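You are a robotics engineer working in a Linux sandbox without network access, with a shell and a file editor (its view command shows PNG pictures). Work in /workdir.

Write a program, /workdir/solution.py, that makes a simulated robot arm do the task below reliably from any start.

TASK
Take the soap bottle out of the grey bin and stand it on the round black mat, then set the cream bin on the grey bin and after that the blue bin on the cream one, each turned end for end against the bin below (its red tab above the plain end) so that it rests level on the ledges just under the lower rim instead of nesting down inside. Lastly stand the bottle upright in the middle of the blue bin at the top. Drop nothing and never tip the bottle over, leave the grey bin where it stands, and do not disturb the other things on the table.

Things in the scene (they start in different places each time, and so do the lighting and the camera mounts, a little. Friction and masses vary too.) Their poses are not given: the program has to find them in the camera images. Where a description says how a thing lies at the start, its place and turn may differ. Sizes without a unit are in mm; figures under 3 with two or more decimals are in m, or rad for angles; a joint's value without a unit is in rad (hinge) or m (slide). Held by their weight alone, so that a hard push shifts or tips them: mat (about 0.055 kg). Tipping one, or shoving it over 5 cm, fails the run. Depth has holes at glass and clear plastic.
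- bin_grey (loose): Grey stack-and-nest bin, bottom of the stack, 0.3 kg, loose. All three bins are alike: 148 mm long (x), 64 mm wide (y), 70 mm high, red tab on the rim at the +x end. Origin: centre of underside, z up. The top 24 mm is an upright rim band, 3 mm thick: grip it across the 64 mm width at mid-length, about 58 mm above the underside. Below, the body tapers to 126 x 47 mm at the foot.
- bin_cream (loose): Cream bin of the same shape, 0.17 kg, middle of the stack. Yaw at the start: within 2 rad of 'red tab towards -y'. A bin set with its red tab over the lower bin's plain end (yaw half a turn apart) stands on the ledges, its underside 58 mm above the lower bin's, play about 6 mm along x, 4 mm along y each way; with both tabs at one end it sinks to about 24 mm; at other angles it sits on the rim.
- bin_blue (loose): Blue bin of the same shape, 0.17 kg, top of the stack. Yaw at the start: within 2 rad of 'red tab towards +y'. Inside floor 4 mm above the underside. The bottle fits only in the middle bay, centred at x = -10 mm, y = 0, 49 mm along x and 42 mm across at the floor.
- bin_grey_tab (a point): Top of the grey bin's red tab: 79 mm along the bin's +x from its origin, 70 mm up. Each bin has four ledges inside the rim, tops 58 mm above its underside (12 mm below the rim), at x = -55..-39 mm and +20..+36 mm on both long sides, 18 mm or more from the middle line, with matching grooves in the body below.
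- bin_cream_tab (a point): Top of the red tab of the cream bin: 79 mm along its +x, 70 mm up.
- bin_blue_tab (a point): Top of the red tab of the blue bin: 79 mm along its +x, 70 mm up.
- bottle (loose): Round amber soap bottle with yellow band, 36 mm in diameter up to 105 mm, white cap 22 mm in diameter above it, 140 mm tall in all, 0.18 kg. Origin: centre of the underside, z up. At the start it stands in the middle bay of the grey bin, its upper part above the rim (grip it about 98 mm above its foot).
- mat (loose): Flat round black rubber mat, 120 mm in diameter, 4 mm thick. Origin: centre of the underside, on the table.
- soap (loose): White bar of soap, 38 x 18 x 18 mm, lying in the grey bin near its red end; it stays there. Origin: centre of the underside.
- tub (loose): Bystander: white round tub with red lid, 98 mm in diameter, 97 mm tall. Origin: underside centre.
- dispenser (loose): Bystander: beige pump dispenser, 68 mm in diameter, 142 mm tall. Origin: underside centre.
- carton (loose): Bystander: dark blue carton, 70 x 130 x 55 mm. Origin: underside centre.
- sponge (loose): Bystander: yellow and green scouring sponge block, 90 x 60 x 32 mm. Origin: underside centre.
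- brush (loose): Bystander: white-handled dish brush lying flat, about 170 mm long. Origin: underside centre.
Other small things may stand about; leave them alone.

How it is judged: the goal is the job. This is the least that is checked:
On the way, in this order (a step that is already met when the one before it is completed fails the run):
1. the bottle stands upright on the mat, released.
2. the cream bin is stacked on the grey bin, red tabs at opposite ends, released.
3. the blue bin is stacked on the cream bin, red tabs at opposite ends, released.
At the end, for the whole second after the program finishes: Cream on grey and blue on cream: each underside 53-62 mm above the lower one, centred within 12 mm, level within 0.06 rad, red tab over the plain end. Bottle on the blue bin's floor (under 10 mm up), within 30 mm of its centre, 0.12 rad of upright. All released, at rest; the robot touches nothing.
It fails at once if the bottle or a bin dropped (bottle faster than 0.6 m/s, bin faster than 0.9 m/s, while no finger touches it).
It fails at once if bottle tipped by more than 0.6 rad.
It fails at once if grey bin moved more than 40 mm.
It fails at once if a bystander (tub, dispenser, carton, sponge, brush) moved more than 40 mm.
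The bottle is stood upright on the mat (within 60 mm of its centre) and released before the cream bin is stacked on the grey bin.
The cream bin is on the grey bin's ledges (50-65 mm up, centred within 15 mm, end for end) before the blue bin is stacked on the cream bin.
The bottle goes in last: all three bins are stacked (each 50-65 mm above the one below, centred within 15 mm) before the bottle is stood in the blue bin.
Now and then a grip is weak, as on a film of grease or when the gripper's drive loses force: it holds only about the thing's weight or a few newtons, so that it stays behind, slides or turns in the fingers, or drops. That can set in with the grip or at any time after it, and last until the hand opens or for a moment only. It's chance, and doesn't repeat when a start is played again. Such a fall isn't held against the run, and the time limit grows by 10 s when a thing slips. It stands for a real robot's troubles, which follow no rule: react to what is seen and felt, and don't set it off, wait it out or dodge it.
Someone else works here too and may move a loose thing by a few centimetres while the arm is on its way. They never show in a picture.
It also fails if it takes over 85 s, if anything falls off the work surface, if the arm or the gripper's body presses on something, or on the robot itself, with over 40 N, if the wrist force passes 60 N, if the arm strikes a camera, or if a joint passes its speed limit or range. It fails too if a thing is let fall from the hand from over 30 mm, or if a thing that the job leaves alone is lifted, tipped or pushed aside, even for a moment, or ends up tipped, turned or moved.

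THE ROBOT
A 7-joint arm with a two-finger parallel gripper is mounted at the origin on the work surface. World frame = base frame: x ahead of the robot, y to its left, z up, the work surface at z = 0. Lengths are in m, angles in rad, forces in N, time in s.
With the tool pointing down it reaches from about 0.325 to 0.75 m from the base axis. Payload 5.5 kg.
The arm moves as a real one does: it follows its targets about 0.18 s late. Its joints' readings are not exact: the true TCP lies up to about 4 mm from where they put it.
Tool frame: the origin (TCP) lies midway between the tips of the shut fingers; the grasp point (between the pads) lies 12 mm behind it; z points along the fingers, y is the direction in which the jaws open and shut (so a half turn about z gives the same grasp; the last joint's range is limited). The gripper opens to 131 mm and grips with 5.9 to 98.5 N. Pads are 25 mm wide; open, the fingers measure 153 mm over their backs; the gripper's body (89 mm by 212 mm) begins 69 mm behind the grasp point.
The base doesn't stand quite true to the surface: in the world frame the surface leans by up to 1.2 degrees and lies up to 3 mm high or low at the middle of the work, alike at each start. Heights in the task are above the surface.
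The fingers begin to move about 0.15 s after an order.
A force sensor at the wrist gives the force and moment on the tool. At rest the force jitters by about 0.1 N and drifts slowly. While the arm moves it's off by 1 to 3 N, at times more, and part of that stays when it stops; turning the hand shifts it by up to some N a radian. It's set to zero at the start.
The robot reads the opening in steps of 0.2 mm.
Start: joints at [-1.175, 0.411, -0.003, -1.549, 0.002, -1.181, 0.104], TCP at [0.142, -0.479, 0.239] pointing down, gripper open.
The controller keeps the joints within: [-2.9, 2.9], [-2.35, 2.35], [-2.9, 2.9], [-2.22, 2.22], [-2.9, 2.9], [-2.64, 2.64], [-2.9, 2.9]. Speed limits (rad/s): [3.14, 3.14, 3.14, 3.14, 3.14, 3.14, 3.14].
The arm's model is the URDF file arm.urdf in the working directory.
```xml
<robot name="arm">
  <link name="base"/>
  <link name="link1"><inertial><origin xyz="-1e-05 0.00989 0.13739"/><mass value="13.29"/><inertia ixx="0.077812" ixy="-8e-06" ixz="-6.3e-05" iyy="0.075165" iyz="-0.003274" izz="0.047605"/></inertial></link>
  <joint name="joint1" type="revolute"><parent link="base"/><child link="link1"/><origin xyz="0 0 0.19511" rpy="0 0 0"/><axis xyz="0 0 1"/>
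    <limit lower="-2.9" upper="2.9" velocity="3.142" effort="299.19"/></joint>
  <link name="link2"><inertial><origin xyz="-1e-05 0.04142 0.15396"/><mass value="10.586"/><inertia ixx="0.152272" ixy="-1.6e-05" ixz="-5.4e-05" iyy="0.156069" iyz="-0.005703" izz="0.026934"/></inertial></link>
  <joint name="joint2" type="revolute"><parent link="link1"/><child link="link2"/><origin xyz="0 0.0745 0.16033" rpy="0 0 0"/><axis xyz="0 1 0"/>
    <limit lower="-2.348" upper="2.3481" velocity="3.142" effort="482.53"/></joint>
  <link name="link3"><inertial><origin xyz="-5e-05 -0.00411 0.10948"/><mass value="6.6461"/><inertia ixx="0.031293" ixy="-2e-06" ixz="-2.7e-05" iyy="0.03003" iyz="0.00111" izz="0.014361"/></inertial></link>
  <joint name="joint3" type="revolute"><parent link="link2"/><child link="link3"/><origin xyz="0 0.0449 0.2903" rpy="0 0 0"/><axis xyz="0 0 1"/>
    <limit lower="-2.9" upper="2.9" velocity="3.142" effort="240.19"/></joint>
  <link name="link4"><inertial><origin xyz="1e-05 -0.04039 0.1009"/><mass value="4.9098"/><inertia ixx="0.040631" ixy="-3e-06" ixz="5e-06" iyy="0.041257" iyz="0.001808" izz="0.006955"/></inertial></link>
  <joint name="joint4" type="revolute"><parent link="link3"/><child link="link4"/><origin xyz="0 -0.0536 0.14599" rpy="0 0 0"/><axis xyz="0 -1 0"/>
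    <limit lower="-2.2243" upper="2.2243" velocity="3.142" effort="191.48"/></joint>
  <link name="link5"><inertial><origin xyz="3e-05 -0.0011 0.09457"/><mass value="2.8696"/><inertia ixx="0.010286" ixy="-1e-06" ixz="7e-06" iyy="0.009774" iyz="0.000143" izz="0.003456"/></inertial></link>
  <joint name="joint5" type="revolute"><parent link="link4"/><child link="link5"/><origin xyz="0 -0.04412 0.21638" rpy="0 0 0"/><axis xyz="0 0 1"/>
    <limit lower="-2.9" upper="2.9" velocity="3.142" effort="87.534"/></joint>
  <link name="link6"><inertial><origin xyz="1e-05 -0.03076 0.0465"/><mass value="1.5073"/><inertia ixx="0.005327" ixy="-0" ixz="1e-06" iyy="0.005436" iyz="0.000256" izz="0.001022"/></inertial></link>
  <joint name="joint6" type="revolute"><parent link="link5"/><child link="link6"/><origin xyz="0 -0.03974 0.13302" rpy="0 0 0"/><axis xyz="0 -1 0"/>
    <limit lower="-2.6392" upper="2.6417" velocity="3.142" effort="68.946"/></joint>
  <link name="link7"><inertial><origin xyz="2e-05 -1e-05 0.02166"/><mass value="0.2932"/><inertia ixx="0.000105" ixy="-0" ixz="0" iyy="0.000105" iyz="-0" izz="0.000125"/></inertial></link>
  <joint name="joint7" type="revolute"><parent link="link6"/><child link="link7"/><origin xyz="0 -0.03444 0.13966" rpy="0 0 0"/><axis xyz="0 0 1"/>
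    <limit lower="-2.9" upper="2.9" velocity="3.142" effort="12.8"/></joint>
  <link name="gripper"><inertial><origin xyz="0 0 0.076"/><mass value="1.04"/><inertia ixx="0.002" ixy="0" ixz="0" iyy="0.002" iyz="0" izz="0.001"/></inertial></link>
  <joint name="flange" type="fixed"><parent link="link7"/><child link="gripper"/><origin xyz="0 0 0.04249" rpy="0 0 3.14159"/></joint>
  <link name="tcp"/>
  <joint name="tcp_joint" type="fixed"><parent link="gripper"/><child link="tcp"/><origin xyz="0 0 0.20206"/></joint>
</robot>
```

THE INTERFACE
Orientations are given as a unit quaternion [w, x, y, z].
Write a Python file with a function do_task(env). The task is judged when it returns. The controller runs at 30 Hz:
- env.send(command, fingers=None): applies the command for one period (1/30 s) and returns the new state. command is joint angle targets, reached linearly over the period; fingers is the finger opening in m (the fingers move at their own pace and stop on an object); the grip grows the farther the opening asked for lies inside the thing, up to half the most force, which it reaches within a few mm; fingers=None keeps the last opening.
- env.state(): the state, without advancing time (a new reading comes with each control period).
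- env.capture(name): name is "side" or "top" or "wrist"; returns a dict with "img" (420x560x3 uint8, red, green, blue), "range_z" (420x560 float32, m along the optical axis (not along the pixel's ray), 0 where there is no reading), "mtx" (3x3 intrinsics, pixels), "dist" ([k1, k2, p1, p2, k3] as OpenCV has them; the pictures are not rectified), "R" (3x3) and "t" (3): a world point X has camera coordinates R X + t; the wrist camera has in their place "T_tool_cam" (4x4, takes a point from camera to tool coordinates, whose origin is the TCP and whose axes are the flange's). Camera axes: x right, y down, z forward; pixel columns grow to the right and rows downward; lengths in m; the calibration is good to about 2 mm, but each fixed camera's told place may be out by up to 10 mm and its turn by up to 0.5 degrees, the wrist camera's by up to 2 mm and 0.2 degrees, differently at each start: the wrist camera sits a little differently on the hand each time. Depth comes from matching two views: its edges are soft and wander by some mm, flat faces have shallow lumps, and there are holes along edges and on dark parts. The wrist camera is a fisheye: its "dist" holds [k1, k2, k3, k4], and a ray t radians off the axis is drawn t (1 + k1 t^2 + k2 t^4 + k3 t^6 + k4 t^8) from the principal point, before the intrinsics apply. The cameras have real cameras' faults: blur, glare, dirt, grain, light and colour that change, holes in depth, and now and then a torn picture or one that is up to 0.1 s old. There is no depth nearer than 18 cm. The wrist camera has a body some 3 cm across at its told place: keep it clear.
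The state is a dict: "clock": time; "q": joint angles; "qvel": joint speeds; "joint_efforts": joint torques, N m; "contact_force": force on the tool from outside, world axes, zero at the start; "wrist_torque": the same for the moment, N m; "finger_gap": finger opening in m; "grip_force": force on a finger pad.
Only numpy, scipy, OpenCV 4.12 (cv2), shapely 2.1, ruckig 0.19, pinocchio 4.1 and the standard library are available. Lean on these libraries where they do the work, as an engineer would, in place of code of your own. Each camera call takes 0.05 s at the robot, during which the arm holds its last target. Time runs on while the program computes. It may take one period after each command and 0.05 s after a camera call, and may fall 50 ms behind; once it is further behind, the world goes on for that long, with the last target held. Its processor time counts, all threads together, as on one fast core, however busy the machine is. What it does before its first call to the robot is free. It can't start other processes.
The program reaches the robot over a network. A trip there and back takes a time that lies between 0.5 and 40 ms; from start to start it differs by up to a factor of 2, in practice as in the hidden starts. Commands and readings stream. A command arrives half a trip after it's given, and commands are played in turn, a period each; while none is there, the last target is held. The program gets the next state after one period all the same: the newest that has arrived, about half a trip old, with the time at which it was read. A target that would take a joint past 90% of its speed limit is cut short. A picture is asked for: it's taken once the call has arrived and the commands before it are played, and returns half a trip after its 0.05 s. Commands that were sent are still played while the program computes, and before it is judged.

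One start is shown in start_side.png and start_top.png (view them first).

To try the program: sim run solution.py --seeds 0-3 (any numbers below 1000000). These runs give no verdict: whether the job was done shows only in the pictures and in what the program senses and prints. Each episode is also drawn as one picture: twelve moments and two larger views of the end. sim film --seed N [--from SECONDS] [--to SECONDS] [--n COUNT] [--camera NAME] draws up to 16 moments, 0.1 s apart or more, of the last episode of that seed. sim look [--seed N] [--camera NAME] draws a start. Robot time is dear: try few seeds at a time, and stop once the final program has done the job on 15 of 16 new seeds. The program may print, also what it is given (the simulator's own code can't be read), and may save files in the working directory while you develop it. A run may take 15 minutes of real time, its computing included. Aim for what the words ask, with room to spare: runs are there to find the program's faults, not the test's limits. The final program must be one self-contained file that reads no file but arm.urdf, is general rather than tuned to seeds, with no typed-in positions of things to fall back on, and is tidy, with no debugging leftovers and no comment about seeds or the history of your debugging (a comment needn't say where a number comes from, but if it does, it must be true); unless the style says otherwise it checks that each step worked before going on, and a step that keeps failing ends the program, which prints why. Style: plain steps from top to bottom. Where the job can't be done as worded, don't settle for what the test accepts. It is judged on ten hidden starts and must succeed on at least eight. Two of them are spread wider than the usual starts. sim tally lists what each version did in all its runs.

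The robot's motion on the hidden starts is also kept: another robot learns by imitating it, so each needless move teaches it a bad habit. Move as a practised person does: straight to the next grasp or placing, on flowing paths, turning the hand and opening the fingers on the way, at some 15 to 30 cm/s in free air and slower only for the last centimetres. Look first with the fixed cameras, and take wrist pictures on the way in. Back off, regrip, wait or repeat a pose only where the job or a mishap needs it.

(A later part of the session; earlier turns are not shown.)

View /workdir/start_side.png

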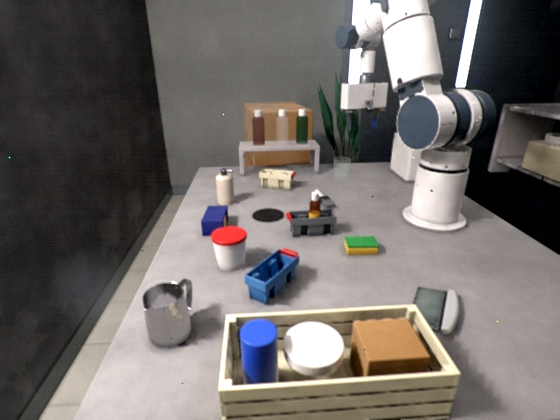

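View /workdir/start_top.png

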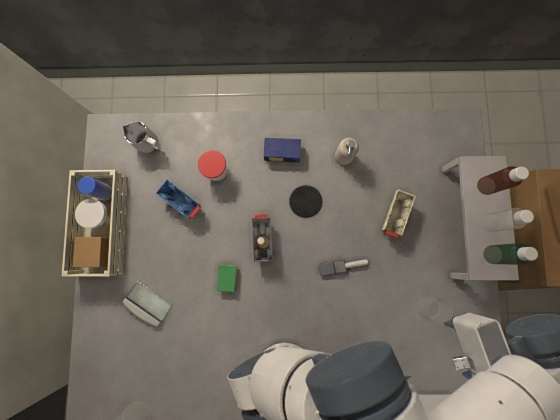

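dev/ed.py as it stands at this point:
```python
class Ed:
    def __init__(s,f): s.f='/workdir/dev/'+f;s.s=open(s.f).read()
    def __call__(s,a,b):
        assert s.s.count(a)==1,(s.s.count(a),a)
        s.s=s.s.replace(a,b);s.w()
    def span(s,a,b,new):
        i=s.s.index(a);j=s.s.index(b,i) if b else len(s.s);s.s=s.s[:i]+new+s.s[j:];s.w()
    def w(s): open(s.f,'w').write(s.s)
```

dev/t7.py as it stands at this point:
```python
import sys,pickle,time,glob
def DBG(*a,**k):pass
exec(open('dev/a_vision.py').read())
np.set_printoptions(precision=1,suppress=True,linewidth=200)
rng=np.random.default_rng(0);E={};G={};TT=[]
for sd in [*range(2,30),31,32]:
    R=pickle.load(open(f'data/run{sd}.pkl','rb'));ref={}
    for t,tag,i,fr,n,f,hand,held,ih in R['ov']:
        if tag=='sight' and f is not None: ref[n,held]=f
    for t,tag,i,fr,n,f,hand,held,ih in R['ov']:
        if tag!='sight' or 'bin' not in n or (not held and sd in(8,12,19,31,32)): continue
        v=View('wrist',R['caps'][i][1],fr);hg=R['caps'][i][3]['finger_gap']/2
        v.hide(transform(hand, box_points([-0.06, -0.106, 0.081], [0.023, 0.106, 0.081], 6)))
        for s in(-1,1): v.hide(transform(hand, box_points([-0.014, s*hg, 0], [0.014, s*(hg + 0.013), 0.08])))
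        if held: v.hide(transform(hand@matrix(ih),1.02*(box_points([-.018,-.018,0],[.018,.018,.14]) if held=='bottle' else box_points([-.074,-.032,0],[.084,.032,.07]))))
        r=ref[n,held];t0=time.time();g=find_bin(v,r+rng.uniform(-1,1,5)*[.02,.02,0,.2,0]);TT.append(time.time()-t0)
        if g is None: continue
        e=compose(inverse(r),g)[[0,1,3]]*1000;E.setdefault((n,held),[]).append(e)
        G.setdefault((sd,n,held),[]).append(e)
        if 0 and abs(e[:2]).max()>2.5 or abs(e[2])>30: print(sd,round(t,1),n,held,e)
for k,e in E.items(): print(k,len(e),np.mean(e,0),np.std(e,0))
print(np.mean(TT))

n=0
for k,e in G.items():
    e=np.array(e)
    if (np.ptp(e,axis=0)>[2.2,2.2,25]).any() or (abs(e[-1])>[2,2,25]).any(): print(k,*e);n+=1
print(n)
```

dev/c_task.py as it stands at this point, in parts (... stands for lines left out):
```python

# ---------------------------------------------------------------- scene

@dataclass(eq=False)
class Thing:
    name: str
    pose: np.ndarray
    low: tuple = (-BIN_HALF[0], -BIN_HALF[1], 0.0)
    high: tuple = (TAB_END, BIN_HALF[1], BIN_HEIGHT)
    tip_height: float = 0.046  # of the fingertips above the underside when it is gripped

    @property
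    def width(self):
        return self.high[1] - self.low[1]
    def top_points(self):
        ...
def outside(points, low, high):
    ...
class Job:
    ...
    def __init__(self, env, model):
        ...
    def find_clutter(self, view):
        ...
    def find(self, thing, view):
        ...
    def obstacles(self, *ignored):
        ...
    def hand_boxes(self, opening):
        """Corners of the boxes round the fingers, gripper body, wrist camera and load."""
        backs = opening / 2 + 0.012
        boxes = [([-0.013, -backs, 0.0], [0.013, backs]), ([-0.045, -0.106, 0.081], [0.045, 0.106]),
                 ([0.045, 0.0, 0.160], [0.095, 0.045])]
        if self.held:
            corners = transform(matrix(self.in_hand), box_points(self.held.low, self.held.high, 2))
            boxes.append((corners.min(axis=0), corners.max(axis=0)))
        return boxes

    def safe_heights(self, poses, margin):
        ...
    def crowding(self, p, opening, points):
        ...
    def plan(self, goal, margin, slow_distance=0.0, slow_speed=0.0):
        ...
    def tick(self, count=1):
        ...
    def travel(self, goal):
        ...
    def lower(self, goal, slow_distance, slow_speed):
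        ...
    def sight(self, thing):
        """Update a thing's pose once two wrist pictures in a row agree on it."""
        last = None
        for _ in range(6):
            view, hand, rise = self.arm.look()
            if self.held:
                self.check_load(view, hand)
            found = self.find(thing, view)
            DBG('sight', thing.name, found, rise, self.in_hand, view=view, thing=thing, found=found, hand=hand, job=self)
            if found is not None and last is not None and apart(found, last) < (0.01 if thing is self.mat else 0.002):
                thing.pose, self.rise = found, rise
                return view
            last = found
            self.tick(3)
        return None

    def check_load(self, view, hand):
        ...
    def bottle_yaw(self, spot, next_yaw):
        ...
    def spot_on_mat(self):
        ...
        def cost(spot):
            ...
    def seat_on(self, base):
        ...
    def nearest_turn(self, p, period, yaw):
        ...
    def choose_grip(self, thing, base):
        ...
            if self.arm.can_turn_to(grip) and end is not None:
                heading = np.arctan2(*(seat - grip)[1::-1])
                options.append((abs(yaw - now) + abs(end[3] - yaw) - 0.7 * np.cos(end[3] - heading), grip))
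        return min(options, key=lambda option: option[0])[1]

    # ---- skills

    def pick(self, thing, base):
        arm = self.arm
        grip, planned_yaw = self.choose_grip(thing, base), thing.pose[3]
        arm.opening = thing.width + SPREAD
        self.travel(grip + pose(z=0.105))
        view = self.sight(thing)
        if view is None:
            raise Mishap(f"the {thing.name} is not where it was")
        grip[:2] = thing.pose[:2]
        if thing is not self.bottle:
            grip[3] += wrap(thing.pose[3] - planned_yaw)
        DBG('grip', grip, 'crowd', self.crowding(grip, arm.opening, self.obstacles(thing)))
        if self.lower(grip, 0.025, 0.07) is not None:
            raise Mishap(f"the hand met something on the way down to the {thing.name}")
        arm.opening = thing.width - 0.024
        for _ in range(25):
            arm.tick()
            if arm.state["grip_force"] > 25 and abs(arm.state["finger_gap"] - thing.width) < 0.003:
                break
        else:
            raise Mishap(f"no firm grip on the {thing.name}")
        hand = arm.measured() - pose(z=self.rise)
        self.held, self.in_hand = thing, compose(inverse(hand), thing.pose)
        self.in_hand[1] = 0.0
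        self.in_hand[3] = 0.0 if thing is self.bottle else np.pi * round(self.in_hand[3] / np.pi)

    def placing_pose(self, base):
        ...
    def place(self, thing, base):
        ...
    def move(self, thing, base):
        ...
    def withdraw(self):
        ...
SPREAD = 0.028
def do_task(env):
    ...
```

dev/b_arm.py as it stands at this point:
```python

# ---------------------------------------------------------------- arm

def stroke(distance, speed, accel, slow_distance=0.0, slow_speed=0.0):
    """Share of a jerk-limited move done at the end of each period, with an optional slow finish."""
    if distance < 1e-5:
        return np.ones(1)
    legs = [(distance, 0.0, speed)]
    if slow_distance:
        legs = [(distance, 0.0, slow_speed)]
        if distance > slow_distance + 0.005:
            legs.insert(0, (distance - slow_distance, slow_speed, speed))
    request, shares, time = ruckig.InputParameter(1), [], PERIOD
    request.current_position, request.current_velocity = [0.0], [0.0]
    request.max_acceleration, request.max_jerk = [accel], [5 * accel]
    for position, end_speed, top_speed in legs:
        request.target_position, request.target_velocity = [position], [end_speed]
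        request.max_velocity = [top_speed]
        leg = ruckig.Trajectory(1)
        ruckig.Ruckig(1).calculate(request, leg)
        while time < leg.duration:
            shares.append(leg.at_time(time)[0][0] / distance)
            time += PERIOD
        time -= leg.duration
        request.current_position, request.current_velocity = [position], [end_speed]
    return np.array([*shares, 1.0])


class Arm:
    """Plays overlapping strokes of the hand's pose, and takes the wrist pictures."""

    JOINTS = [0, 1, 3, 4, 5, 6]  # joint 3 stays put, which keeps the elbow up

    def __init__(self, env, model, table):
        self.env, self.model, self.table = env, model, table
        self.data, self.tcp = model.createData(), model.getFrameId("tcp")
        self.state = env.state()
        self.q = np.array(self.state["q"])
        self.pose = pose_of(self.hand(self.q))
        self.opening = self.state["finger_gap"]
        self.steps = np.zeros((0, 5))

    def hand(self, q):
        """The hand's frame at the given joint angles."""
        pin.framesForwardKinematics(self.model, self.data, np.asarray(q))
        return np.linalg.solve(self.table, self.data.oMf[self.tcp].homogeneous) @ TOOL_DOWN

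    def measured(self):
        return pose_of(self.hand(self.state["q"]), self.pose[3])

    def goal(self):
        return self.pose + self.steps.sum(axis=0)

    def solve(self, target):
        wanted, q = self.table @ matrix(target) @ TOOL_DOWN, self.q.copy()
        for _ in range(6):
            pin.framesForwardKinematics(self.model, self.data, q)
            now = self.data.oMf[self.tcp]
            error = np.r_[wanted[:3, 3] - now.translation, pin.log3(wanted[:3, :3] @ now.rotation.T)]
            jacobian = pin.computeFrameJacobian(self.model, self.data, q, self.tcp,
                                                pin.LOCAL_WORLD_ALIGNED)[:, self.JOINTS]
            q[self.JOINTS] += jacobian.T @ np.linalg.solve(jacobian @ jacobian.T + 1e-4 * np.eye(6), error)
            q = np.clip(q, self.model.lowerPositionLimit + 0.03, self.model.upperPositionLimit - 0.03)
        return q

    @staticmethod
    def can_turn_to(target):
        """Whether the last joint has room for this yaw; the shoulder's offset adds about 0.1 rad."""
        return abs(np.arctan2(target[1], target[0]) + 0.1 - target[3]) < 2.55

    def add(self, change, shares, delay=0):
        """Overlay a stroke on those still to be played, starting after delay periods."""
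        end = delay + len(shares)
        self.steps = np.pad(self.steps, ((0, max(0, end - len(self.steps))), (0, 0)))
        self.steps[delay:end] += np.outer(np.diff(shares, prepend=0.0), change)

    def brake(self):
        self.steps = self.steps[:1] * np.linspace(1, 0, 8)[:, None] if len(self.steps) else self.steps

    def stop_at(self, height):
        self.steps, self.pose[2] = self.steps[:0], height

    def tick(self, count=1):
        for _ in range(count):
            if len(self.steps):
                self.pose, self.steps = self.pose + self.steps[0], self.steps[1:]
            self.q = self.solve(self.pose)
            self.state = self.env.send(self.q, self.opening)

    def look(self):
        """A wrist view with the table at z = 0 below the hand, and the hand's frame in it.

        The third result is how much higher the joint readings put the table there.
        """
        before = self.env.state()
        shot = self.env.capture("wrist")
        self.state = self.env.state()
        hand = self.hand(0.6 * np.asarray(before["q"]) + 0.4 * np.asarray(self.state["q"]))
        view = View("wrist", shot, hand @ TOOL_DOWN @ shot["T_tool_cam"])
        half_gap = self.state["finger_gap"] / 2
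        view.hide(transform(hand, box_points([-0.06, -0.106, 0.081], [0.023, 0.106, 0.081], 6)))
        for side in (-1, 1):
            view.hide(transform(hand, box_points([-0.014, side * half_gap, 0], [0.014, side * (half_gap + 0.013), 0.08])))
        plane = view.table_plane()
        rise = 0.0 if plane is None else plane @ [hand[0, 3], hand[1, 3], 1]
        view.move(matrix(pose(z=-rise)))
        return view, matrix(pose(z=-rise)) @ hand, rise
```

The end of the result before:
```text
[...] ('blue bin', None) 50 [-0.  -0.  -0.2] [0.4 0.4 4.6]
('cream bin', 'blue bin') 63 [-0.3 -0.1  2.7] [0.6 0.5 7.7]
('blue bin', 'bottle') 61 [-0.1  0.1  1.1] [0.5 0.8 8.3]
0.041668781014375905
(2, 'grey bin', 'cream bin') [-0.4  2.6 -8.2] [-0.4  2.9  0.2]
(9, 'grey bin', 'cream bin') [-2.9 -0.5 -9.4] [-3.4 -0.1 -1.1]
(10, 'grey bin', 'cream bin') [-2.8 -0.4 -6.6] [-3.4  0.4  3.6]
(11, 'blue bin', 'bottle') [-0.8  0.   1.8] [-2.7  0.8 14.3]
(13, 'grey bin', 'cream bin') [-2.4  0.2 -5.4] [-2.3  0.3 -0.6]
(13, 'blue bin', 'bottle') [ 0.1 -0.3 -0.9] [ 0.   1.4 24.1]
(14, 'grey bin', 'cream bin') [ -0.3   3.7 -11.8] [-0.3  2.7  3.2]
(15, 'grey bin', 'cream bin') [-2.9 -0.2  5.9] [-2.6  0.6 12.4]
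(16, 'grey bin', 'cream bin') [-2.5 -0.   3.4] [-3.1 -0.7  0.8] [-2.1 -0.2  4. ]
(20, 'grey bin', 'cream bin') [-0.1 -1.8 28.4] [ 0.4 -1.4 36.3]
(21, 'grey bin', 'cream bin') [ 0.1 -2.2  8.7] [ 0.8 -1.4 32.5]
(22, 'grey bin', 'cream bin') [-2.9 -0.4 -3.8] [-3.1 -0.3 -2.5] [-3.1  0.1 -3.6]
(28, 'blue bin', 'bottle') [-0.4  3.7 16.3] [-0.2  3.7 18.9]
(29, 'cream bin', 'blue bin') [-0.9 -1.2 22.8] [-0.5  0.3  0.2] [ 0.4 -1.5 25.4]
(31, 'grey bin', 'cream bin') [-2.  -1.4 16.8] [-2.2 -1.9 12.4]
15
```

```bash
cd /workdir; python3 - <<'E'
s=open('dev/t7.py').read()
s=s.replace("[*range(2,30),31,32]","[2,9,14,16,20,21,22,23]").replace("G={};","G={};O={};")
s=s.replace("        e=compose","""        if n=='grey bin':
            gr=grid(np.arange(-.045,.045,.0002),np.arange(-.09,.09,.0002),[.07])[:,[1,0,2]]
            c,h,seen=v.sample(v.project(transform(matrix(r),gr)).reshape(450,-1,2));c=np.clip(c*1.6,0,255).astype(np.uint8)[...,::-1].copy();c[~seen]//=2
            c[::4,::4][h[::4,::4]>.05]=(255,0,255)
            for P,col in((RIM_EDGES[:-32,:3],(0,255,0)),(into(matrix(r),transform(matrix(g),RIM_EDGES[:-32,:3])),(0,0,255))):
                for p in P: cv2.circle(c,(int(450+p[0]*5000),int(225+p[1]*5000)),2,col,-1)
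            O[sd]=c
        e=compose""")
s+="O=list(O.values());cv2.imwrite('m.png',np.vstack([np.hstack(O[i:i+2]) for i in range(0,8,2)]))"
open('dev/t8.py','w').write(s)
E
python3 dev/t8.py >/dev/null
```

View /workdir/m.png

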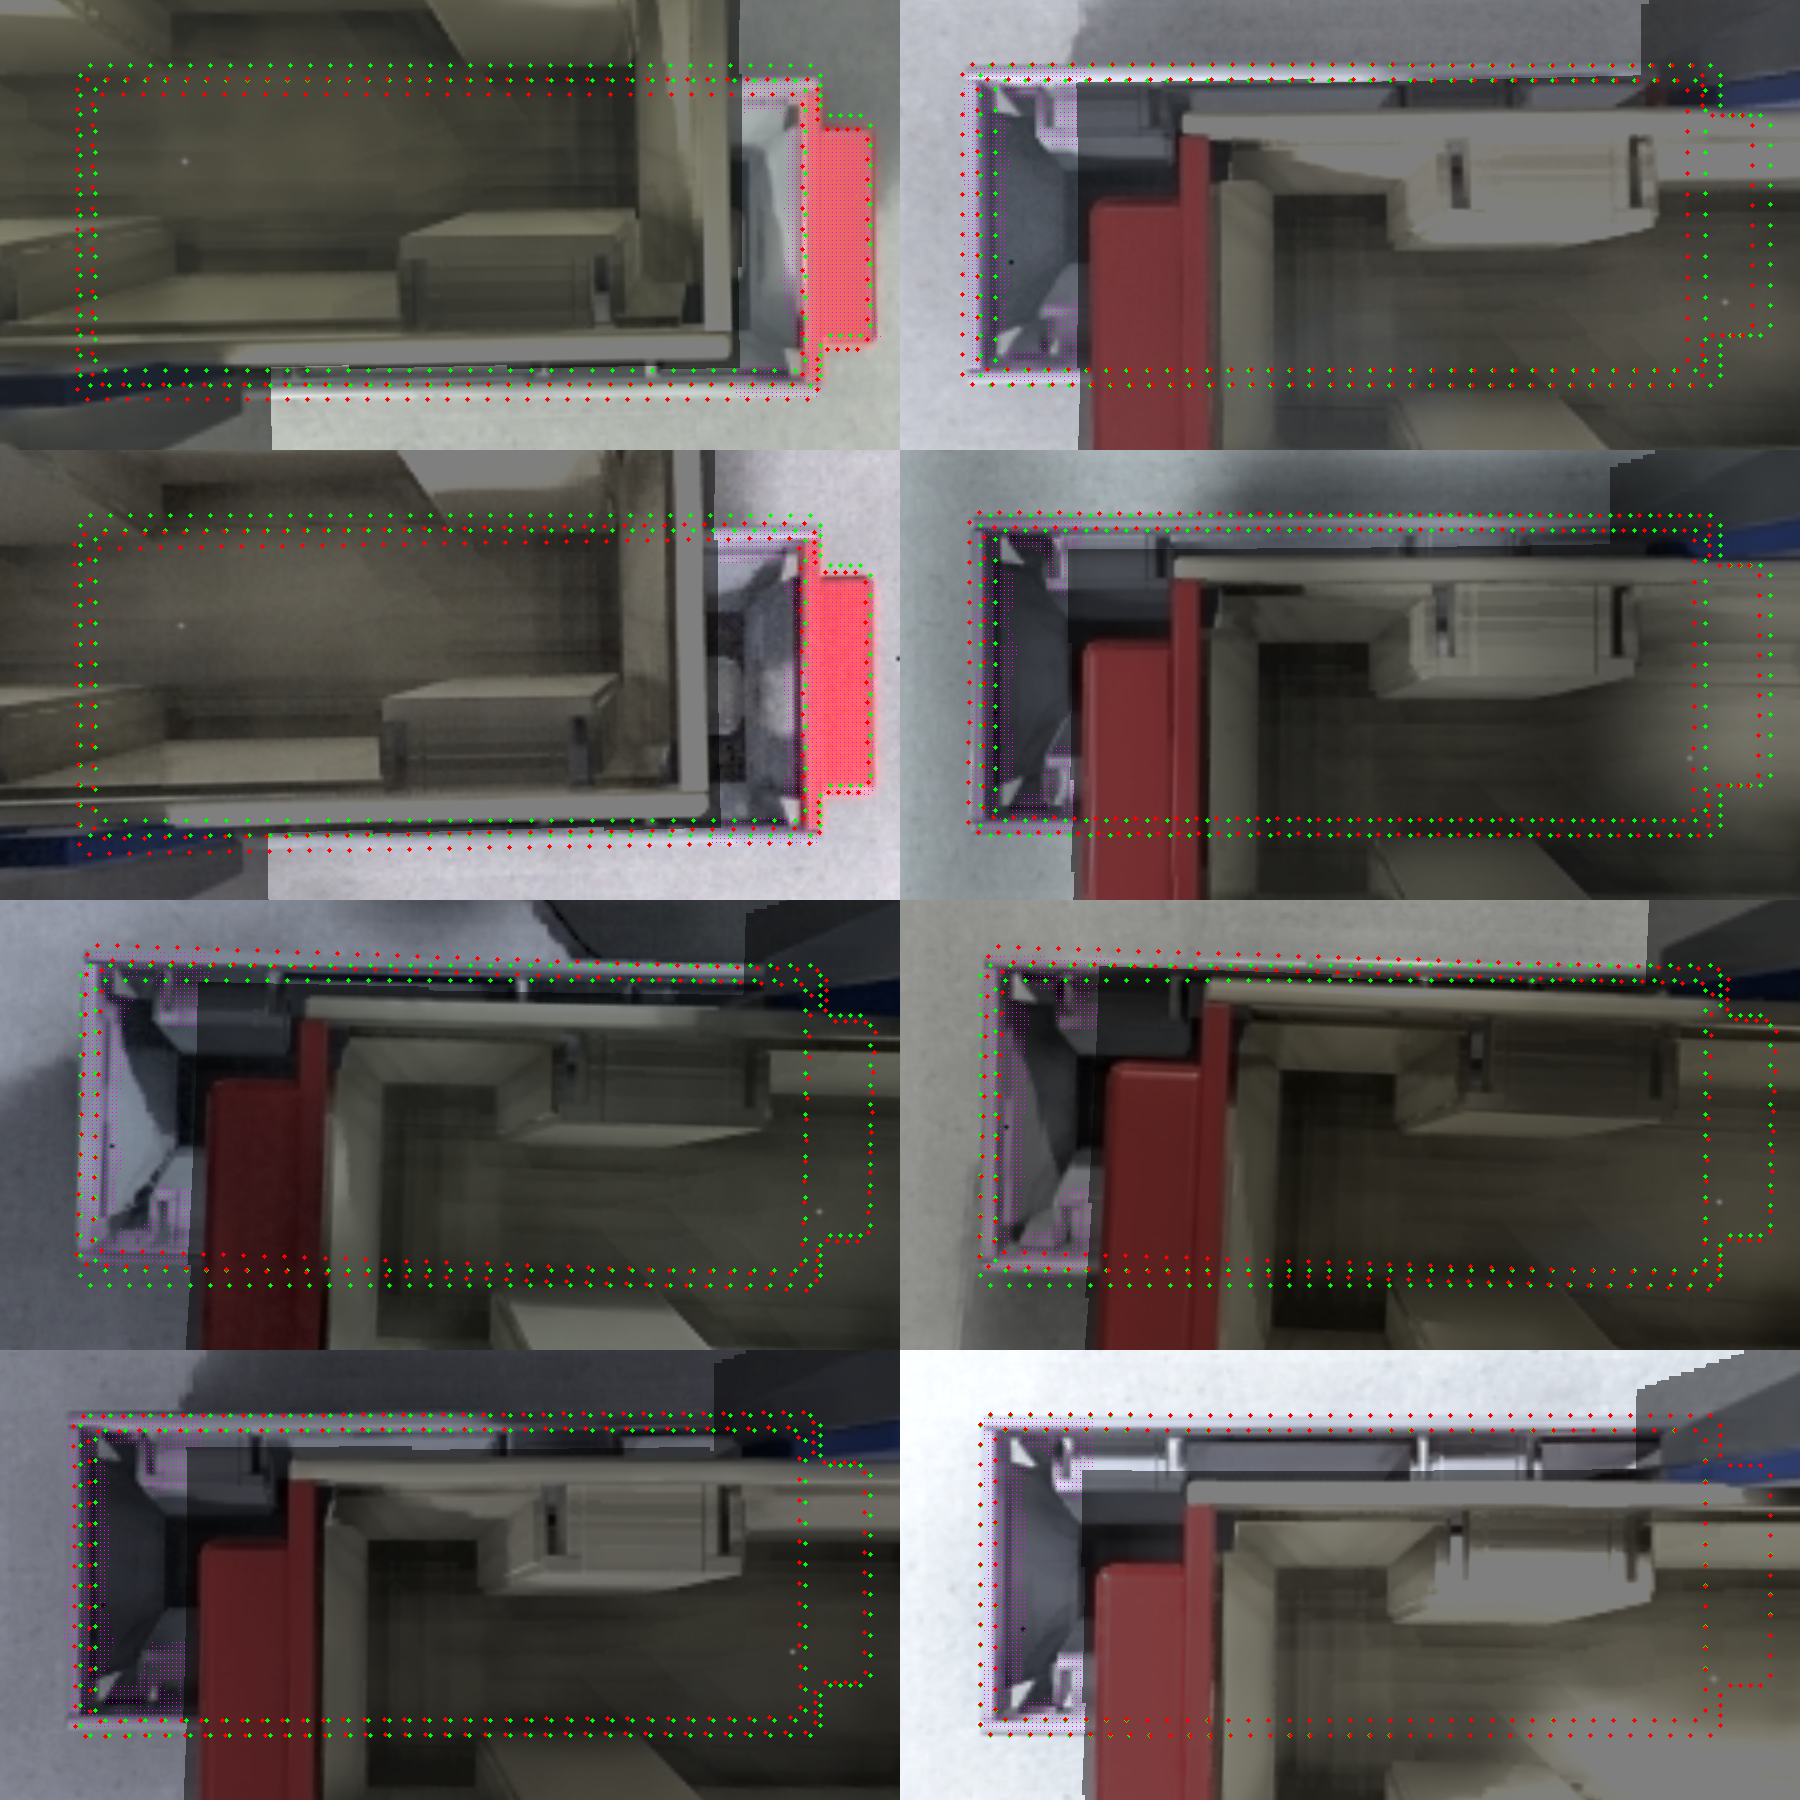

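```bash
cd /workdir; PYTHONPATH=dev python3 - <<'E'
from ed import Ed
R=Ed('c_task.py')
R('''            found = self.find(thing, view) if not self.held or self.measure_load(view, hand) else None
''','''            if self.held:
                self.measure_load(view, hand)
            found = self.find(thing, view)
''')
R.span('''        """Update how the load sits''',"    def search",'''        """Update how the load sits in the hand, if the view shows that, and blank the load out of it."""
        seen = self.find_at_hand(self.held, view, hand, self.in_hand)
        if seen is not None:
            self.in_hand = seen
        view.hide(transform(hand @ matrix(self.in_hand), 1.02 * box_points(self.held.low, self.held.high)))

''')
R('''                if (apart(seen, seat) < (0.04 if base is self.mat else 0.009) and abs(seen[2] - seat[2]) < 0.003
                        and abs(seen[4]) < (0.1 if thing is self.bottle else 0.045)):
''','''                if apart(seen, seat) < off_centre and abs(seen[2] - seat[2]) < off_height and abs(seen[4]) < tilt:
''')
R('''        thing.pose = pose(*self.arm.measured()[:2], *seat[2:4])
''','''        off_centre = 0.04 if base is self.mat else 0.009
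        off_height, tilt = (0.005, 0.1) if thing is self.bottle else (0.003, 0.045)
        thing.pose = pose(*self.arm.measured()[:2], *seat[2:4])
''')
R('''    def pick(self, thing, base):
''','''    def pick(self, thing, base):
        """Go to a thing that is bound for base, find it again on the way down, and grip it."""
''')
R('''class Thing:
''','''class Thing:
    """One of the job's things, with the corners of the box round it; the defaults are a bin's."""

''')
R("                strayed = isinstance","                strayed = isinstance")
R=Ed('b_arm.py')
R('''            view.hide(transform(hand, box_points([-0.014, side * half_gap, 0], [0.014, side * (half_gap + 0.013), 0.08])))
''','''            finger = box_points([-0.014, side * half_gap, 0.0], [0.014, side * (half_gap + 0.013), 0.08])
            view.hide(transform(hand, finger))
''')
R('''        view.hide(transform(hand, box_points([-0.06, -0.106, 0.081], [0.023, 0.106, 0.081], 6)))
''','''        body = box_points([-0.06, -0.106, 0.081], [0.023, 0.106, 0.081], 6)
        view.hide(transform(hand, body))
''')
E
cat dev/a_vision.py dev/b_arm.py dev/c_task.py | grep -v 'DBG(' > solution.py; python3 -c "import solution"; wc -l solution.py; awk 'length>120' solution.py; sed -n '/^# -* scene/,$p' solution.py
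```

```text
1019 solution.py
# ---------------------------------------------------------------- scene

@dataclass(eq=False)
class Thing:
    """One of the job's things, with the corners of the box round it; the defaults are a bin's."""

    name: str
    pose: np.ndarray
    low: tuple = (-BIN_HALF[0], -BIN_HALF[1], 0.0)
    high: tuple = (TAB_END, BIN_HALF[1], BIN_HEIGHT)
    tip_height: float = 0.046  # of the fingertips above the underside when it is gripped
    squeeze: float = 0.052  # opening asked for to grip it

    @property
    def width(self):
        return self.high[1] - self.low[1]

    def top_points(self):
        counts = (np.subtract(self.high, self.low)[:2] / 0.012).astype(int) + 2
        top = grid(*map(np.linspace, self.low, self.high, counts), [self.high[2]])
        return transform(matrix(self.pose), top)


def outside(points, low, high):
    """Level distance of points from a box."""
    return np.linalg.norm(np.maximum(np.maximum(low[:2] - points[..., :2], points[..., :2] - high[:2]), 0), axis=-1)


class Job:
    """What is known of the table, and the skills that the steps are made of."""

    def __init__(self, env, model):
        self.held = None  # the load
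        self.in_hand = None  # its pose relative to the hand
        self.grip = self.grip_gap = None  # the hand's pose when it was gripped, and the finger gap on it
        self.rise = 0.0  # the table's height near the hand, as the joint readings have it
        plane = np.mean([fixed_view(env, name, np.eye(4))[1] for name in ("top", "side")], axis=0)
        table = pin.SE3(plane_tilt(plane), np.array([0.0, 0.0, plane[2]])).homogeneous
        self.arm = Arm(env, model, table)
        for _ in range(TRIES):
            if self.survey(fixed_view(env, "top", table)[0]):
                return
        raise Mishap("the top camera does not show the three bins and the mat")

    def survey(self, view):
        """Read the layout from the top view. Returns whether everything was found."""
        bins = find_all_bins(view)[:3]
        if len(bins) < 3:
            return False
        *others, blue = sorted(bins, key=lambda found: found[1][2] / found[1][0])
        grey, cream = sorted(others, key=lambda found: (
            find_bottle(view, found[0] + pose(z=BIN_FLOOR), 0.04) is None, found[1].sum()))
        self.grey = Thing("grey bin", grey[0])
        self.cream = Thing("cream bin", cream[0])
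        self.blue = Thing("blue bin", blue[0])
        self.bottle = Thing("bottle", compose(self.grey.pose, pose(BAY_X, z=BIN_FLOOR)),
                            (-BOTTLE_RADIUS, -BOTTLE_RADIUS, 0.0), (BOTTLE_RADIUS, BOTTLE_RADIUS, BOTTLE_HEIGHT),
                            tip_height=0.084, squeeze=0.012)
        self.mat = Thing("mat", find_mat(view, pose(*self.grey.pose[:2]), 0.42))
        self.things = [self.grey, self.cream, self.blue, self.bottle]
        self.clutter = self.find_clutter(view)
        return self.mat.pose is not None

    def find_clutter(self, view):
        """The highest point in each 1 cm cell of everything but the robot and the job's things."""
        height = view.points[..., 2]
        robot = (height > 0.35) | ((height > self.arm.pose[2] - 0.04) & (apart(view.points, self.arm.pose) < 0.16))
        robot = cv2.dilate(robot.astype(np.uint8), np.ones((9, 9))) > 0
        solid = cv2.morphologyEx((height > 0.02).astype(np.uint8), cv2.MORPH_OPEN, np.ones((2, 2))) > 0
        points = view.points[solid & ~robot & in_work_area(view.points)]
        for thing in self.things:
            local = into(matrix(thing.pose), points)
            points = points[(outside(local, thing.low, thing.high) > 0.022) | (local[:, 2] > thing.high[2] + 0.015)]
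        points = points[np.argsort(-points[:, 2])]
        return points[np.unique((points[:, :2] / 0.01).round(), axis=0, return_index=True)[1]]

    def find(self, thing, view):
        finder = find_bottle if thing is self.bottle else find_mat if thing is self.mat else find_bin
        return finder(view, thing.pose)

    # ---- keeping clear

    def obstacles(self, *ignored):
        return np.vstack([self.clutter, *(t.top_points() for t in self.things if t not in (self.held, *ignored))])

    def hand_boxes(self, opening):
        """Corners of the boxes round the fingers, gripper body, wrist camera and load."""
        backs = opening / 2 + 0.012
        boxes = [([-0.013, -backs, 0.0], [0.013, backs]), ([-0.045, -0.106, 0.081], [0.045, 0.106]),
                 ([0.045, 0.0, 0.160], [0.095, 0.045])]
        if self.held:
            corners = transform(matrix(self.in_hand), box_points(self.held.low, self.held.high, 2))
            boxes.append((corners.min(axis=0), corners.max(axis=0)))
        return boxes

    def safe_heights(self, poses, margin, opening=0.0):
        """For each pose, the height at which hand and load just clear all that is within margin."""
        points, heights = self.obstacles(), []
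        boxes = self.hand_boxes(max(opening, self.arm.opening, self.arm.state["finger_gap"]))
        for p in poses:
            local = into(matrix(p * [1, 1, 0, 1, 0]), points[apart(points, p) < 0.13 + margin])
            heights.append(max(local[outside(local, low, high) < margin, 2].max(initial=0.0) - low[2]
                               for low, high in boxes))
        return np.array(heights) + self.rise

    def crowding(self, p, opening, points):
        """0 if the hand at this pose has 3 cm of room to the points, rising to 1 where it touches."""
        local = into(matrix(p), points)
        room = min(outside(local[local[:, 2] > low[2] - 0.008], low, high).min(initial=0.03)
                   for low, high in self.hand_boxes(opening)[:3])
        return (1 - room / 0.03) ** 2

    # ---- moving

    def plan(self, goal, margin, opening=0.0, slow=()):
        """Queue an arc to goal: up, across and down, overlapped as far as the things below allow.

        Returns the number of periods until the hand is clear and starts across.
        """
        arm, start = self.arm, self.arm.goal()
        shift, swivel = (goal - start) * [1, 1, 0, 1, 1], arm.swivel_for(goal)
        turn = max(abs(shift[3]), 2 * abs(shift[4]), 2 * abs(swivel))
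        across = max(stroke(apart(goal, start), 0.26, 0.7), stroke(turn, 1.6, 4.0), key=len)
        sweep = apart(goal, start) + 0.08 * abs(shift[3])
        knots = np.linspace(0, 1, int(sweep / 0.02) + 2)
        clear = np.interp(across, knots, self.safe_heights(start + np.outer(knots, shift), margin, opening))
        from_ends = np.minimum(across, 1 - across) * sweep
        ticks = np.flatnonzero(from_ends > 0.001)
        needed = (clear + np.minimum((0.016 if self.held else 0.003) + 0.5 * from_ends, 0.8 * margin))[ticks]
        top = max(start[2], goal[2], clear[ticks].max(initial=-1.0) + margin)
        up = stroke(top - start[2], 0.20, 0.5)
        down = stroke(top - goal[2], 0.18, 0.6, *slow)
        leave = (np.searchsorted(start[2] + up * (top - start[2]), needed) - ticks).max(initial=0)
        sink = (ticks - np.searchsorted(down * (top - goal[2]), top - needed)).max(initial=0)
        arm.add(pose(z=top - start[2]), up)
        arm.add(shift, across, leave, swivel)
        arm.add(pose(z=goal[2] - top), down, leave + max(sink, len(across) - len(down)))
        return leave

    def tick(self, count=1):
        """Advance the motion, minding the grip on the load."""
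        arm = self.arm
        for _ in range(count):
            arm.tick()
            if not self.held:
                continue
            load, gap, force = self.held, arm.state["finger_gap"], arm.state["grip_force"]
            if gap < arm.opening + 0.004:
                self.held, arm.opening = None, load.width + SPREAD
                arm.brake()
                if apart(arm.measured(), self.grip) < 0.03:
                    raise Mishap(f"the {load.name} stayed behind")
                load.pose[:2] = arm.measured()[:2]
                raise Strayed(f"the {load.name} slipped out of the fingers")
            if force < FIRM_GRIP and self.at_grip():
                arm.stop_at(self.grip[2])
                raise Slip(f"the grip on the {load.name} gave way")
            if load is self.bottle and force > 2 and gap < self.grip_gap - 0.008:
                self.grip_gap, self.in_hand[2] = gap, 0.005 - BOTTLE_HEIGHT
                arm.brake()
                raise Slip("the bottle slid down to its cap")

    def at_grip(self):
        """Whether the load has barely begun to be lifted."""
        return np.linalg.norm((self.arm.pose - self.grip)[:3]) < 0.012

    def travel(self, goal, opening=None):
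        """Go to a spot for looking, setting the fingers on the way, and start to sink slowly."""
        arm = self.arm
        opening = opening or arm.opening
        goal[2] = max(goal[2] + self.rise, self.safe_heights([goal], 0.025, opening)[0] + 0.035)
        leave = self.plan(goal, 0.04, opening)
        self.tick(min(leave + LAG, len(arm.steps) - 4))
        arm.opening = opening
        self.tick(len(arm.steps) - 4)
        arm.add(pose(z=-0.015), stroke(0.015, 0.06, 0.8))
        self.tick(5)

    def lower(self, goal, slow_distance, slow_speed):
        """Go down to goal, stopping on contact. Returns how far above goal that came, or None."""
        arm, goal = self.arm, goal + pose(z=self.rise)
        self.plan(goal, 0.015, slow=(slow_distance, slow_speed))
        forces, firm = [arm.state["contact_force"][2]], arm.state["grip_force"] >= FIRM_GRIP
        for _ in range(len(arm.steps) + (LAG if self.held else -2)):
            self.tick()
            if self.held and firm and arm.state["grip_force"] < FIRM_GRIP and arm.pose[2] > goal[2] + 0.004:
                arm.level_off()
                raise Slip(f"the {self.held.name} slid in the fingers")
            forces.append(arm.state["contact_force"][2])
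            height = arm.measured()[2]
            if forces[-1] - np.median(forces) > (3.5 if self.held and height < goal[2] + slow_distance else 8.0):
                arm.stop_at(height)
                return height - goal[2]
        return None

    def set_fingers(self, opening, done):
        """Order an opening and wait for done(gap, grip force). Returns whether that came."""
        self.arm.opening = opening
        for _ in range(20):
            self.arm.tick()
            if done(self.arm.state["finger_gap"], self.arm.state["grip_force"]):
                return True
        return False

    def grasp(self, thing):
        """Close on a thing, opening and closing afresh if the grip does not come out firm."""
        for _ in range(2):
            if self.set_fingers(thing.squeeze, lambda gap, force: force > FIRM_GRIP and abs(gap - thing.width) < 0.003):
                self.held, self.grip, self.grip_gap = thing, self.arm.goal(), self.arm.state["finger_gap"]
                return
            self.release(thing)
        raise Mishap(f"no firm grip on the {thing.name}")

    def release(self, thing):
        self.held = None
        self.set_fingers(thing.width + SPREAD, lambda gap, _: gap > thing.width + 0.006)

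    # ---- looking

    def sight(self, thing):
        """Update a thing's pose once two wrist pictures agree on it. Returns the view, or None."""
        seen, tolerance = [], 0.01 if thing is self.mat else 0.002
        for _ in range(5):
            view, hand, rise = self.arm.look()
            if self.held:
                self.measure_load(view, hand)
            found = self.find(thing, view)
            if found is not None:
                for other, other_rise in reversed(seen):
                    if apart(found, other) < tolerance and abs(found[3] - other[3]) < 0.03:
                        thing.pose = found
                        self.rise = max(rise, other_rise)  # a stale picture puts the table too low
                        return view
                seen.append((found, rise))
            self.tick(3)
        return None

    def find_at_hand(self, thing, view, hand, expected):
        return (find_bottle_at_hand if thing is self.bottle else find_bin_at_hand)(view, hand, expected)

    def measure_load(self, view, hand):
        """Update how the load sits in the hand, if the view shows that, and blank the load out of it."""
        seen = self.find_at_hand(self.held, view, hand, self.in_hand)
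        if seen is not None:
            self.in_hand = seen
        view.hide(transform(hand @ matrix(self.in_hand), 1.02 * box_points(self.held.low, self.held.high)))

    def search(self, thing, levels):
        """Look from higher up for a thing that has strayed, standing at one of the given heights."""
        arm = self.arm
        spot = pose(*thing.pose[:2], max(levels) + 0.22, arm.goal()[3])
        self.travel(compose(spot, pose(-0.11 if self.held else -0.04)), None if self.held else thing.width + SPREAD)
        for _, level in itertools.product(range(2), sorted(levels, reverse=True)):
            view, guess = arm.look()[0], pose(*thing.pose[:2], level, thing.pose[3])
            if thing is self.bottle:
                found = find_bottle(view, guess, 0.15)
            elif thing is self.mat:
                found = find_mat(view, guess, 0.15)
            else:
                found = find_stray_bin(view, guess)
            if found is not None and all(np.linalg.norm((found - other.pose)[:3]) > 0.04
                                         for other in self.things if other.width == thing.width and other is not thing):
                thing.pose = found
                return
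            self.tick()
        raise Strayed(f"the {thing.name} is not to be seen standing upright")

    def align_layout(self, view):
        """Take the top camera's offset out of the layout, going by the grey bin in a wrist view."""
        grey = find_bin(view, self.grey.pose)
        if grey is None:
            return
        if apart(grey, self.grey.pose) < 0.02:
            offset = (grey - self.grey.pose)[:2]
            for located in (self.clutter, self.cream.pose, self.blue.pose, self.mat.pose):
                located[..., :2] += offset
        self.grey.pose = grey

    # ---- choosing

    def bottle_grip(self, spot, next_yaw):
        """Hand pose on the bottle at spot: clear of its neighbours, and on the way to next_yaw."""
        now, points = self.arm.goal()[3], self.obstacles(self.bottle)
        points = points[apart(points, spot) < 0.2]
        options = [pose(*spot[:2], spot[2] + self.bottle.tip_height, now + turn) for turn in np.linspace(-3, 3, 61)]
        return min(filter(self.arm.can_turn_to, options), key=lambda p: (
            (p[3] - now) ** 2 + (p[3] - next_yaw) ** 2 + 40 * self.crowding(p, self.bottle.width + SPREAD, points)))

    def spot_on_mat(self):
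        """The middle of the mat, or as near it as leaves the hand room to work on the bins."""
        def cost(spot):
            points = transform(matrix(spot), circle_points(CAP_RADIUS, BOTTLE_HEIGHT)[::6, :3])
            from_stack = outside(into(matrix(self.grey.pose), spot[:3]), (-TAB_END, -BIN_HALF[1]), self.grey.high)
            return (5 * apart(spot, self.mat.pose) + 20 * max(0.0, 0.075 - from_stack)
                    + sum(self.crowding(b.pose + pose(z=b.tip_height), b.width + SPREAD, points)
                          for b in (self.cream, self.blue)))
        offsets = grid(*[np.linspace(-0.024, 0.024, 5)] * 2)
        return min((self.mat.pose + pose(x, y, MAT_HEIGHT) for x, y in offsets if np.hypot(x, y) < 0.03), key=cost)

    def seat_on(self, base):
        """Where the thing that goes on or in base belongs."""
        if base is self.mat:
            return self.spot_on_mat()
        return compose(base.pose, pose(BAY_X, z=BIN_FLOOR) if base is self.blue else pose(z=LEDGE_HEIGHT, yaw=np.pi))

    def nearest_turn(self, p, period, yaw):
        """The pose p turned by whole periods to the reachable yaw nearest the given one, or None."""
        options = (p + pose(yaw=(k + round((yaw - p[3]) / period)) * period) for k in range(-2, 3))
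        return min(filter(self.arm.can_turn_to, options), key=lambda option: abs(option[3] - yaw), default=None)

    def bin_grips(self, thing, seat, from_yaw):
        """(Cost in turning, hand pose, yaw at the seat) for each way to take a bin to its seat."""
        for half_turns in range(-3, 4):
            yaw = from_yaw + wrap(thing.pose[3] - from_yaw) + half_turns * np.pi
            grip = pose(*thing.pose[:2], thing.pose[2] + thing.tip_height, yaw)
            end = self.nearest_turn(seat + pose(yaw=half_turns * np.pi), 2 * np.pi, yaw)
            if abs(self.arm.twist(grip)) <= np.pi and end is not None:
                camera_ahead = np.cos(end[3] - np.arctan2(seat[1] - grip[1], seat[0] - grip[0]))
                strain = max(0.0, abs(self.arm.twist(grip)) - 2.65)
                yield abs(yaw - from_yaw) + abs(end[3] - yaw) - 0.7 * camera_ahead + 8 * strain, grip, end[3]

    def choose_grip(self, thing, base):
        """The hand's pose for gripping thing that needs least turning, now and in the next step."""
        def cost(option):
            if thing is self.blue:
                return option[0]
            return option[0] + min(later[0] for later in self.bin_grips(self.blue, self.grey.pose, option[2]))

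        now = self.arm.goal()[3]
        if thing is self.bottle:
            return self.bottle_grip(thing.pose, self.choose_grip(self.cream, self.grey)[3] if base is self.mat else now)
        return min(self.bin_grips(thing, self.seat_on(base), now), key=cost)[1]

    def placing_pose(self, base):
        """The hand's pose that puts the load in its seat on base."""
        now, seat = self.arm.goal(), self.seat_on(base)
        if base is self.mat:
            seat[3] = self.bottle_grip(seat, now[3])[3]
        elif base is self.blue:
            seat = self.nearest_turn(seat, np.pi, now[3])
        goal = compose(seat, inverse(self.in_hand))
        goal[3] = now[3] + wrap(goal[3] - now[3])
        turned = self.nearest_turn(goal, 2 * np.pi, now[3])
        return goal if turned is None or abs(goal[3] - now[3]) < 0.3 else turned

    # ---- skills

    def pick(self, thing, base):
        """Go to a thing that is bound for base, find it again on the way down, and grip it."""
        arm = self.arm
        grip, planned_yaw = self.choose_grip(thing, base), thing.pose[3]
        self.travel(grip + pose(z=0.105), thing.width + SPREAD)
        view = self.sight(thing)
        if view is None:
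            raise Strayed(f"the {thing.name} is not where it was")
        if base is self.mat:
            self.align_layout(view)
        grip[:2] = thing.pose[:2]
        if thing is self.bottle:
            grip = self.bottle_grip(thing.pose, grip[3])
        else:
            grip[3] += wrap(thing.pose[3] - planned_yaw)
        if self.lower(grip, 0.02, 0.07) is not None:
            raise Mishap(f"the hand met something on the way down to the {thing.name}")
        self.grasp(thing)
        self.in_hand = pose(z=-thing.tip_height, yaw=0.0 if thing is self.bottle else wrap(thing.pose[3] - grip[3]))

    def carry(self, thing, base):
        """Bring the load over base and find base again."""
        if thing is self.bottle:
            standoff = pose(z=0.055 if base is self.mat else 0.11)
        else:  # a little short of the seat, where the camera sees the lower bin past the load
            standoff = pose(-0.045 if np.cos(self.in_hand[3]) > 0 else -0.022, -0.015, 0.058)
        for _ in range(2):
            self.travel(compose(self.placing_pose(base) * [1, 1, 1, 1, 0], standoff))
            if self.sight(base) is not None:
                return
            level = base.pose[2]
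            self.search(base, [level])
            base.pose[2] = level
        raise Mishap(f"the {base.name} cannot be made out")

    def place(self, thing, base):
        """Carry the load to base and let go once it is down in its seat."""
        over_base = remeasure = False
        for _ in range(TRIES + 2):
            try:
                if remeasure:
                    self.tick(max(len(self.arm.steps), LAG))
                    self.measure_load(*self.arm.look()[:2])
                    remeasure = False
                if not over_base:
                    self.carry(thing, base)
                    over_base = True
                goal = self.placing_pose(base) - pose(z=0.0007)
                touch = self.lower(goal, 0.010 if base is self.mat else 0.016, 0.027)
                if touch is None or touch < 0.004 or self.is_seated(thing, base):
                    self.release(thing)
                    return
                print(f"Trying again: the {thing.name} touched down too high.")
                over_base = False
            except Slip as slip:
                print(f"Slip: {slip}.")
                if self.at_grip() and not over_base:
                    self.release(thing)
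                    self.grasp(thing)
                else:
                    remeasure = True
            except Strayed:
                if self.held or not over_base:
                    raise
                print(f"Slip: the {thing.name} left the fingers just above its seat.")
                return
        raise Mishap(f"the {thing.name} does not go onto the {base.name}")

    def is_seated(self, thing, base):
        """Whether the thing between or just below the fingers is seen to stand level in its seat on base."""
        seat = self.mat.pose + pose(z=MAT_HEIGHT) if base is self.mat else self.seat_on(base)
        off_centre = 0.04 if base is self.mat else 0.009
        off_height, tilt = (0.005, 0.1) if thing is self.bottle else (0.003, 0.045)
        thing.pose = pose(*self.arm.measured()[:2], *seat[2:4])
        for _ in range(3):
            view, hand, _ = self.arm.look()
            expected = pose(*self.in_hand[:2], seat[2] - hand[2, 3], *self.in_hand[3:])
            seen = self.find_at_hand(thing, view, hand, expected)
            if seen is not None:
                seen = compose(pose_of(hand), seen)
                if apart(seen, seat) < off_centre and abs(seen[2] - seat[2]) < off_height and abs(seen[4]) < tilt:
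                    thing.pose = pose(*seen[:2], seat[2], seen[3])
                    return True
            self.tick(3)
        return False

    def move(self, thing, base):
        """Set thing on base and check that it stands there; after a mishap, find it and try again."""
        levels, strayed = {0.0, thing.pose[2], self.seat_on(base)[2]}, False
        for attempt in range(TRIES):
            try:
                if strayed:
                    self.search(thing, levels)
                self.pick(thing, base)
                self.place(thing, base)
                if self.is_seated(thing, base):
                    return
                raise Strayed(f"the {thing.name} does not stand properly on the {base.name}")
            except Mishap as mishap:
                if self.held or attempt == TRIES - 1:
                    raise
                print(f"Trying again: {mishap}.")
                strayed = isinstance(mishap, Strayed)

    def withdraw(self):
        """Lift the open hand clear of what it has put down."""
        goal = self.arm.goal()
        goal[2] = max(goal[2], self.safe_heights([goal], 0.04)[0] + 0.03)
        self.plan(goal, 0.04)
        self.tick(len(self.arm.steps) + LAG)


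def do_task(env):
    model = pin.buildModelFromUrdf("arm.urdf")
    try:
        job = Job(env, model)
        job.move(job.bottle, job.mat)
        job.move(job.cream, job.grey)
        job.move(job.blue, job.cream)
        job.move(job.bottle, job.blue)
        job.withdraw()
        print("Done: the bins are stacked and the bottle stands in the blue one.")
    except Mishap as mishap:
        print(f"Gave up: {mishap}.")
```

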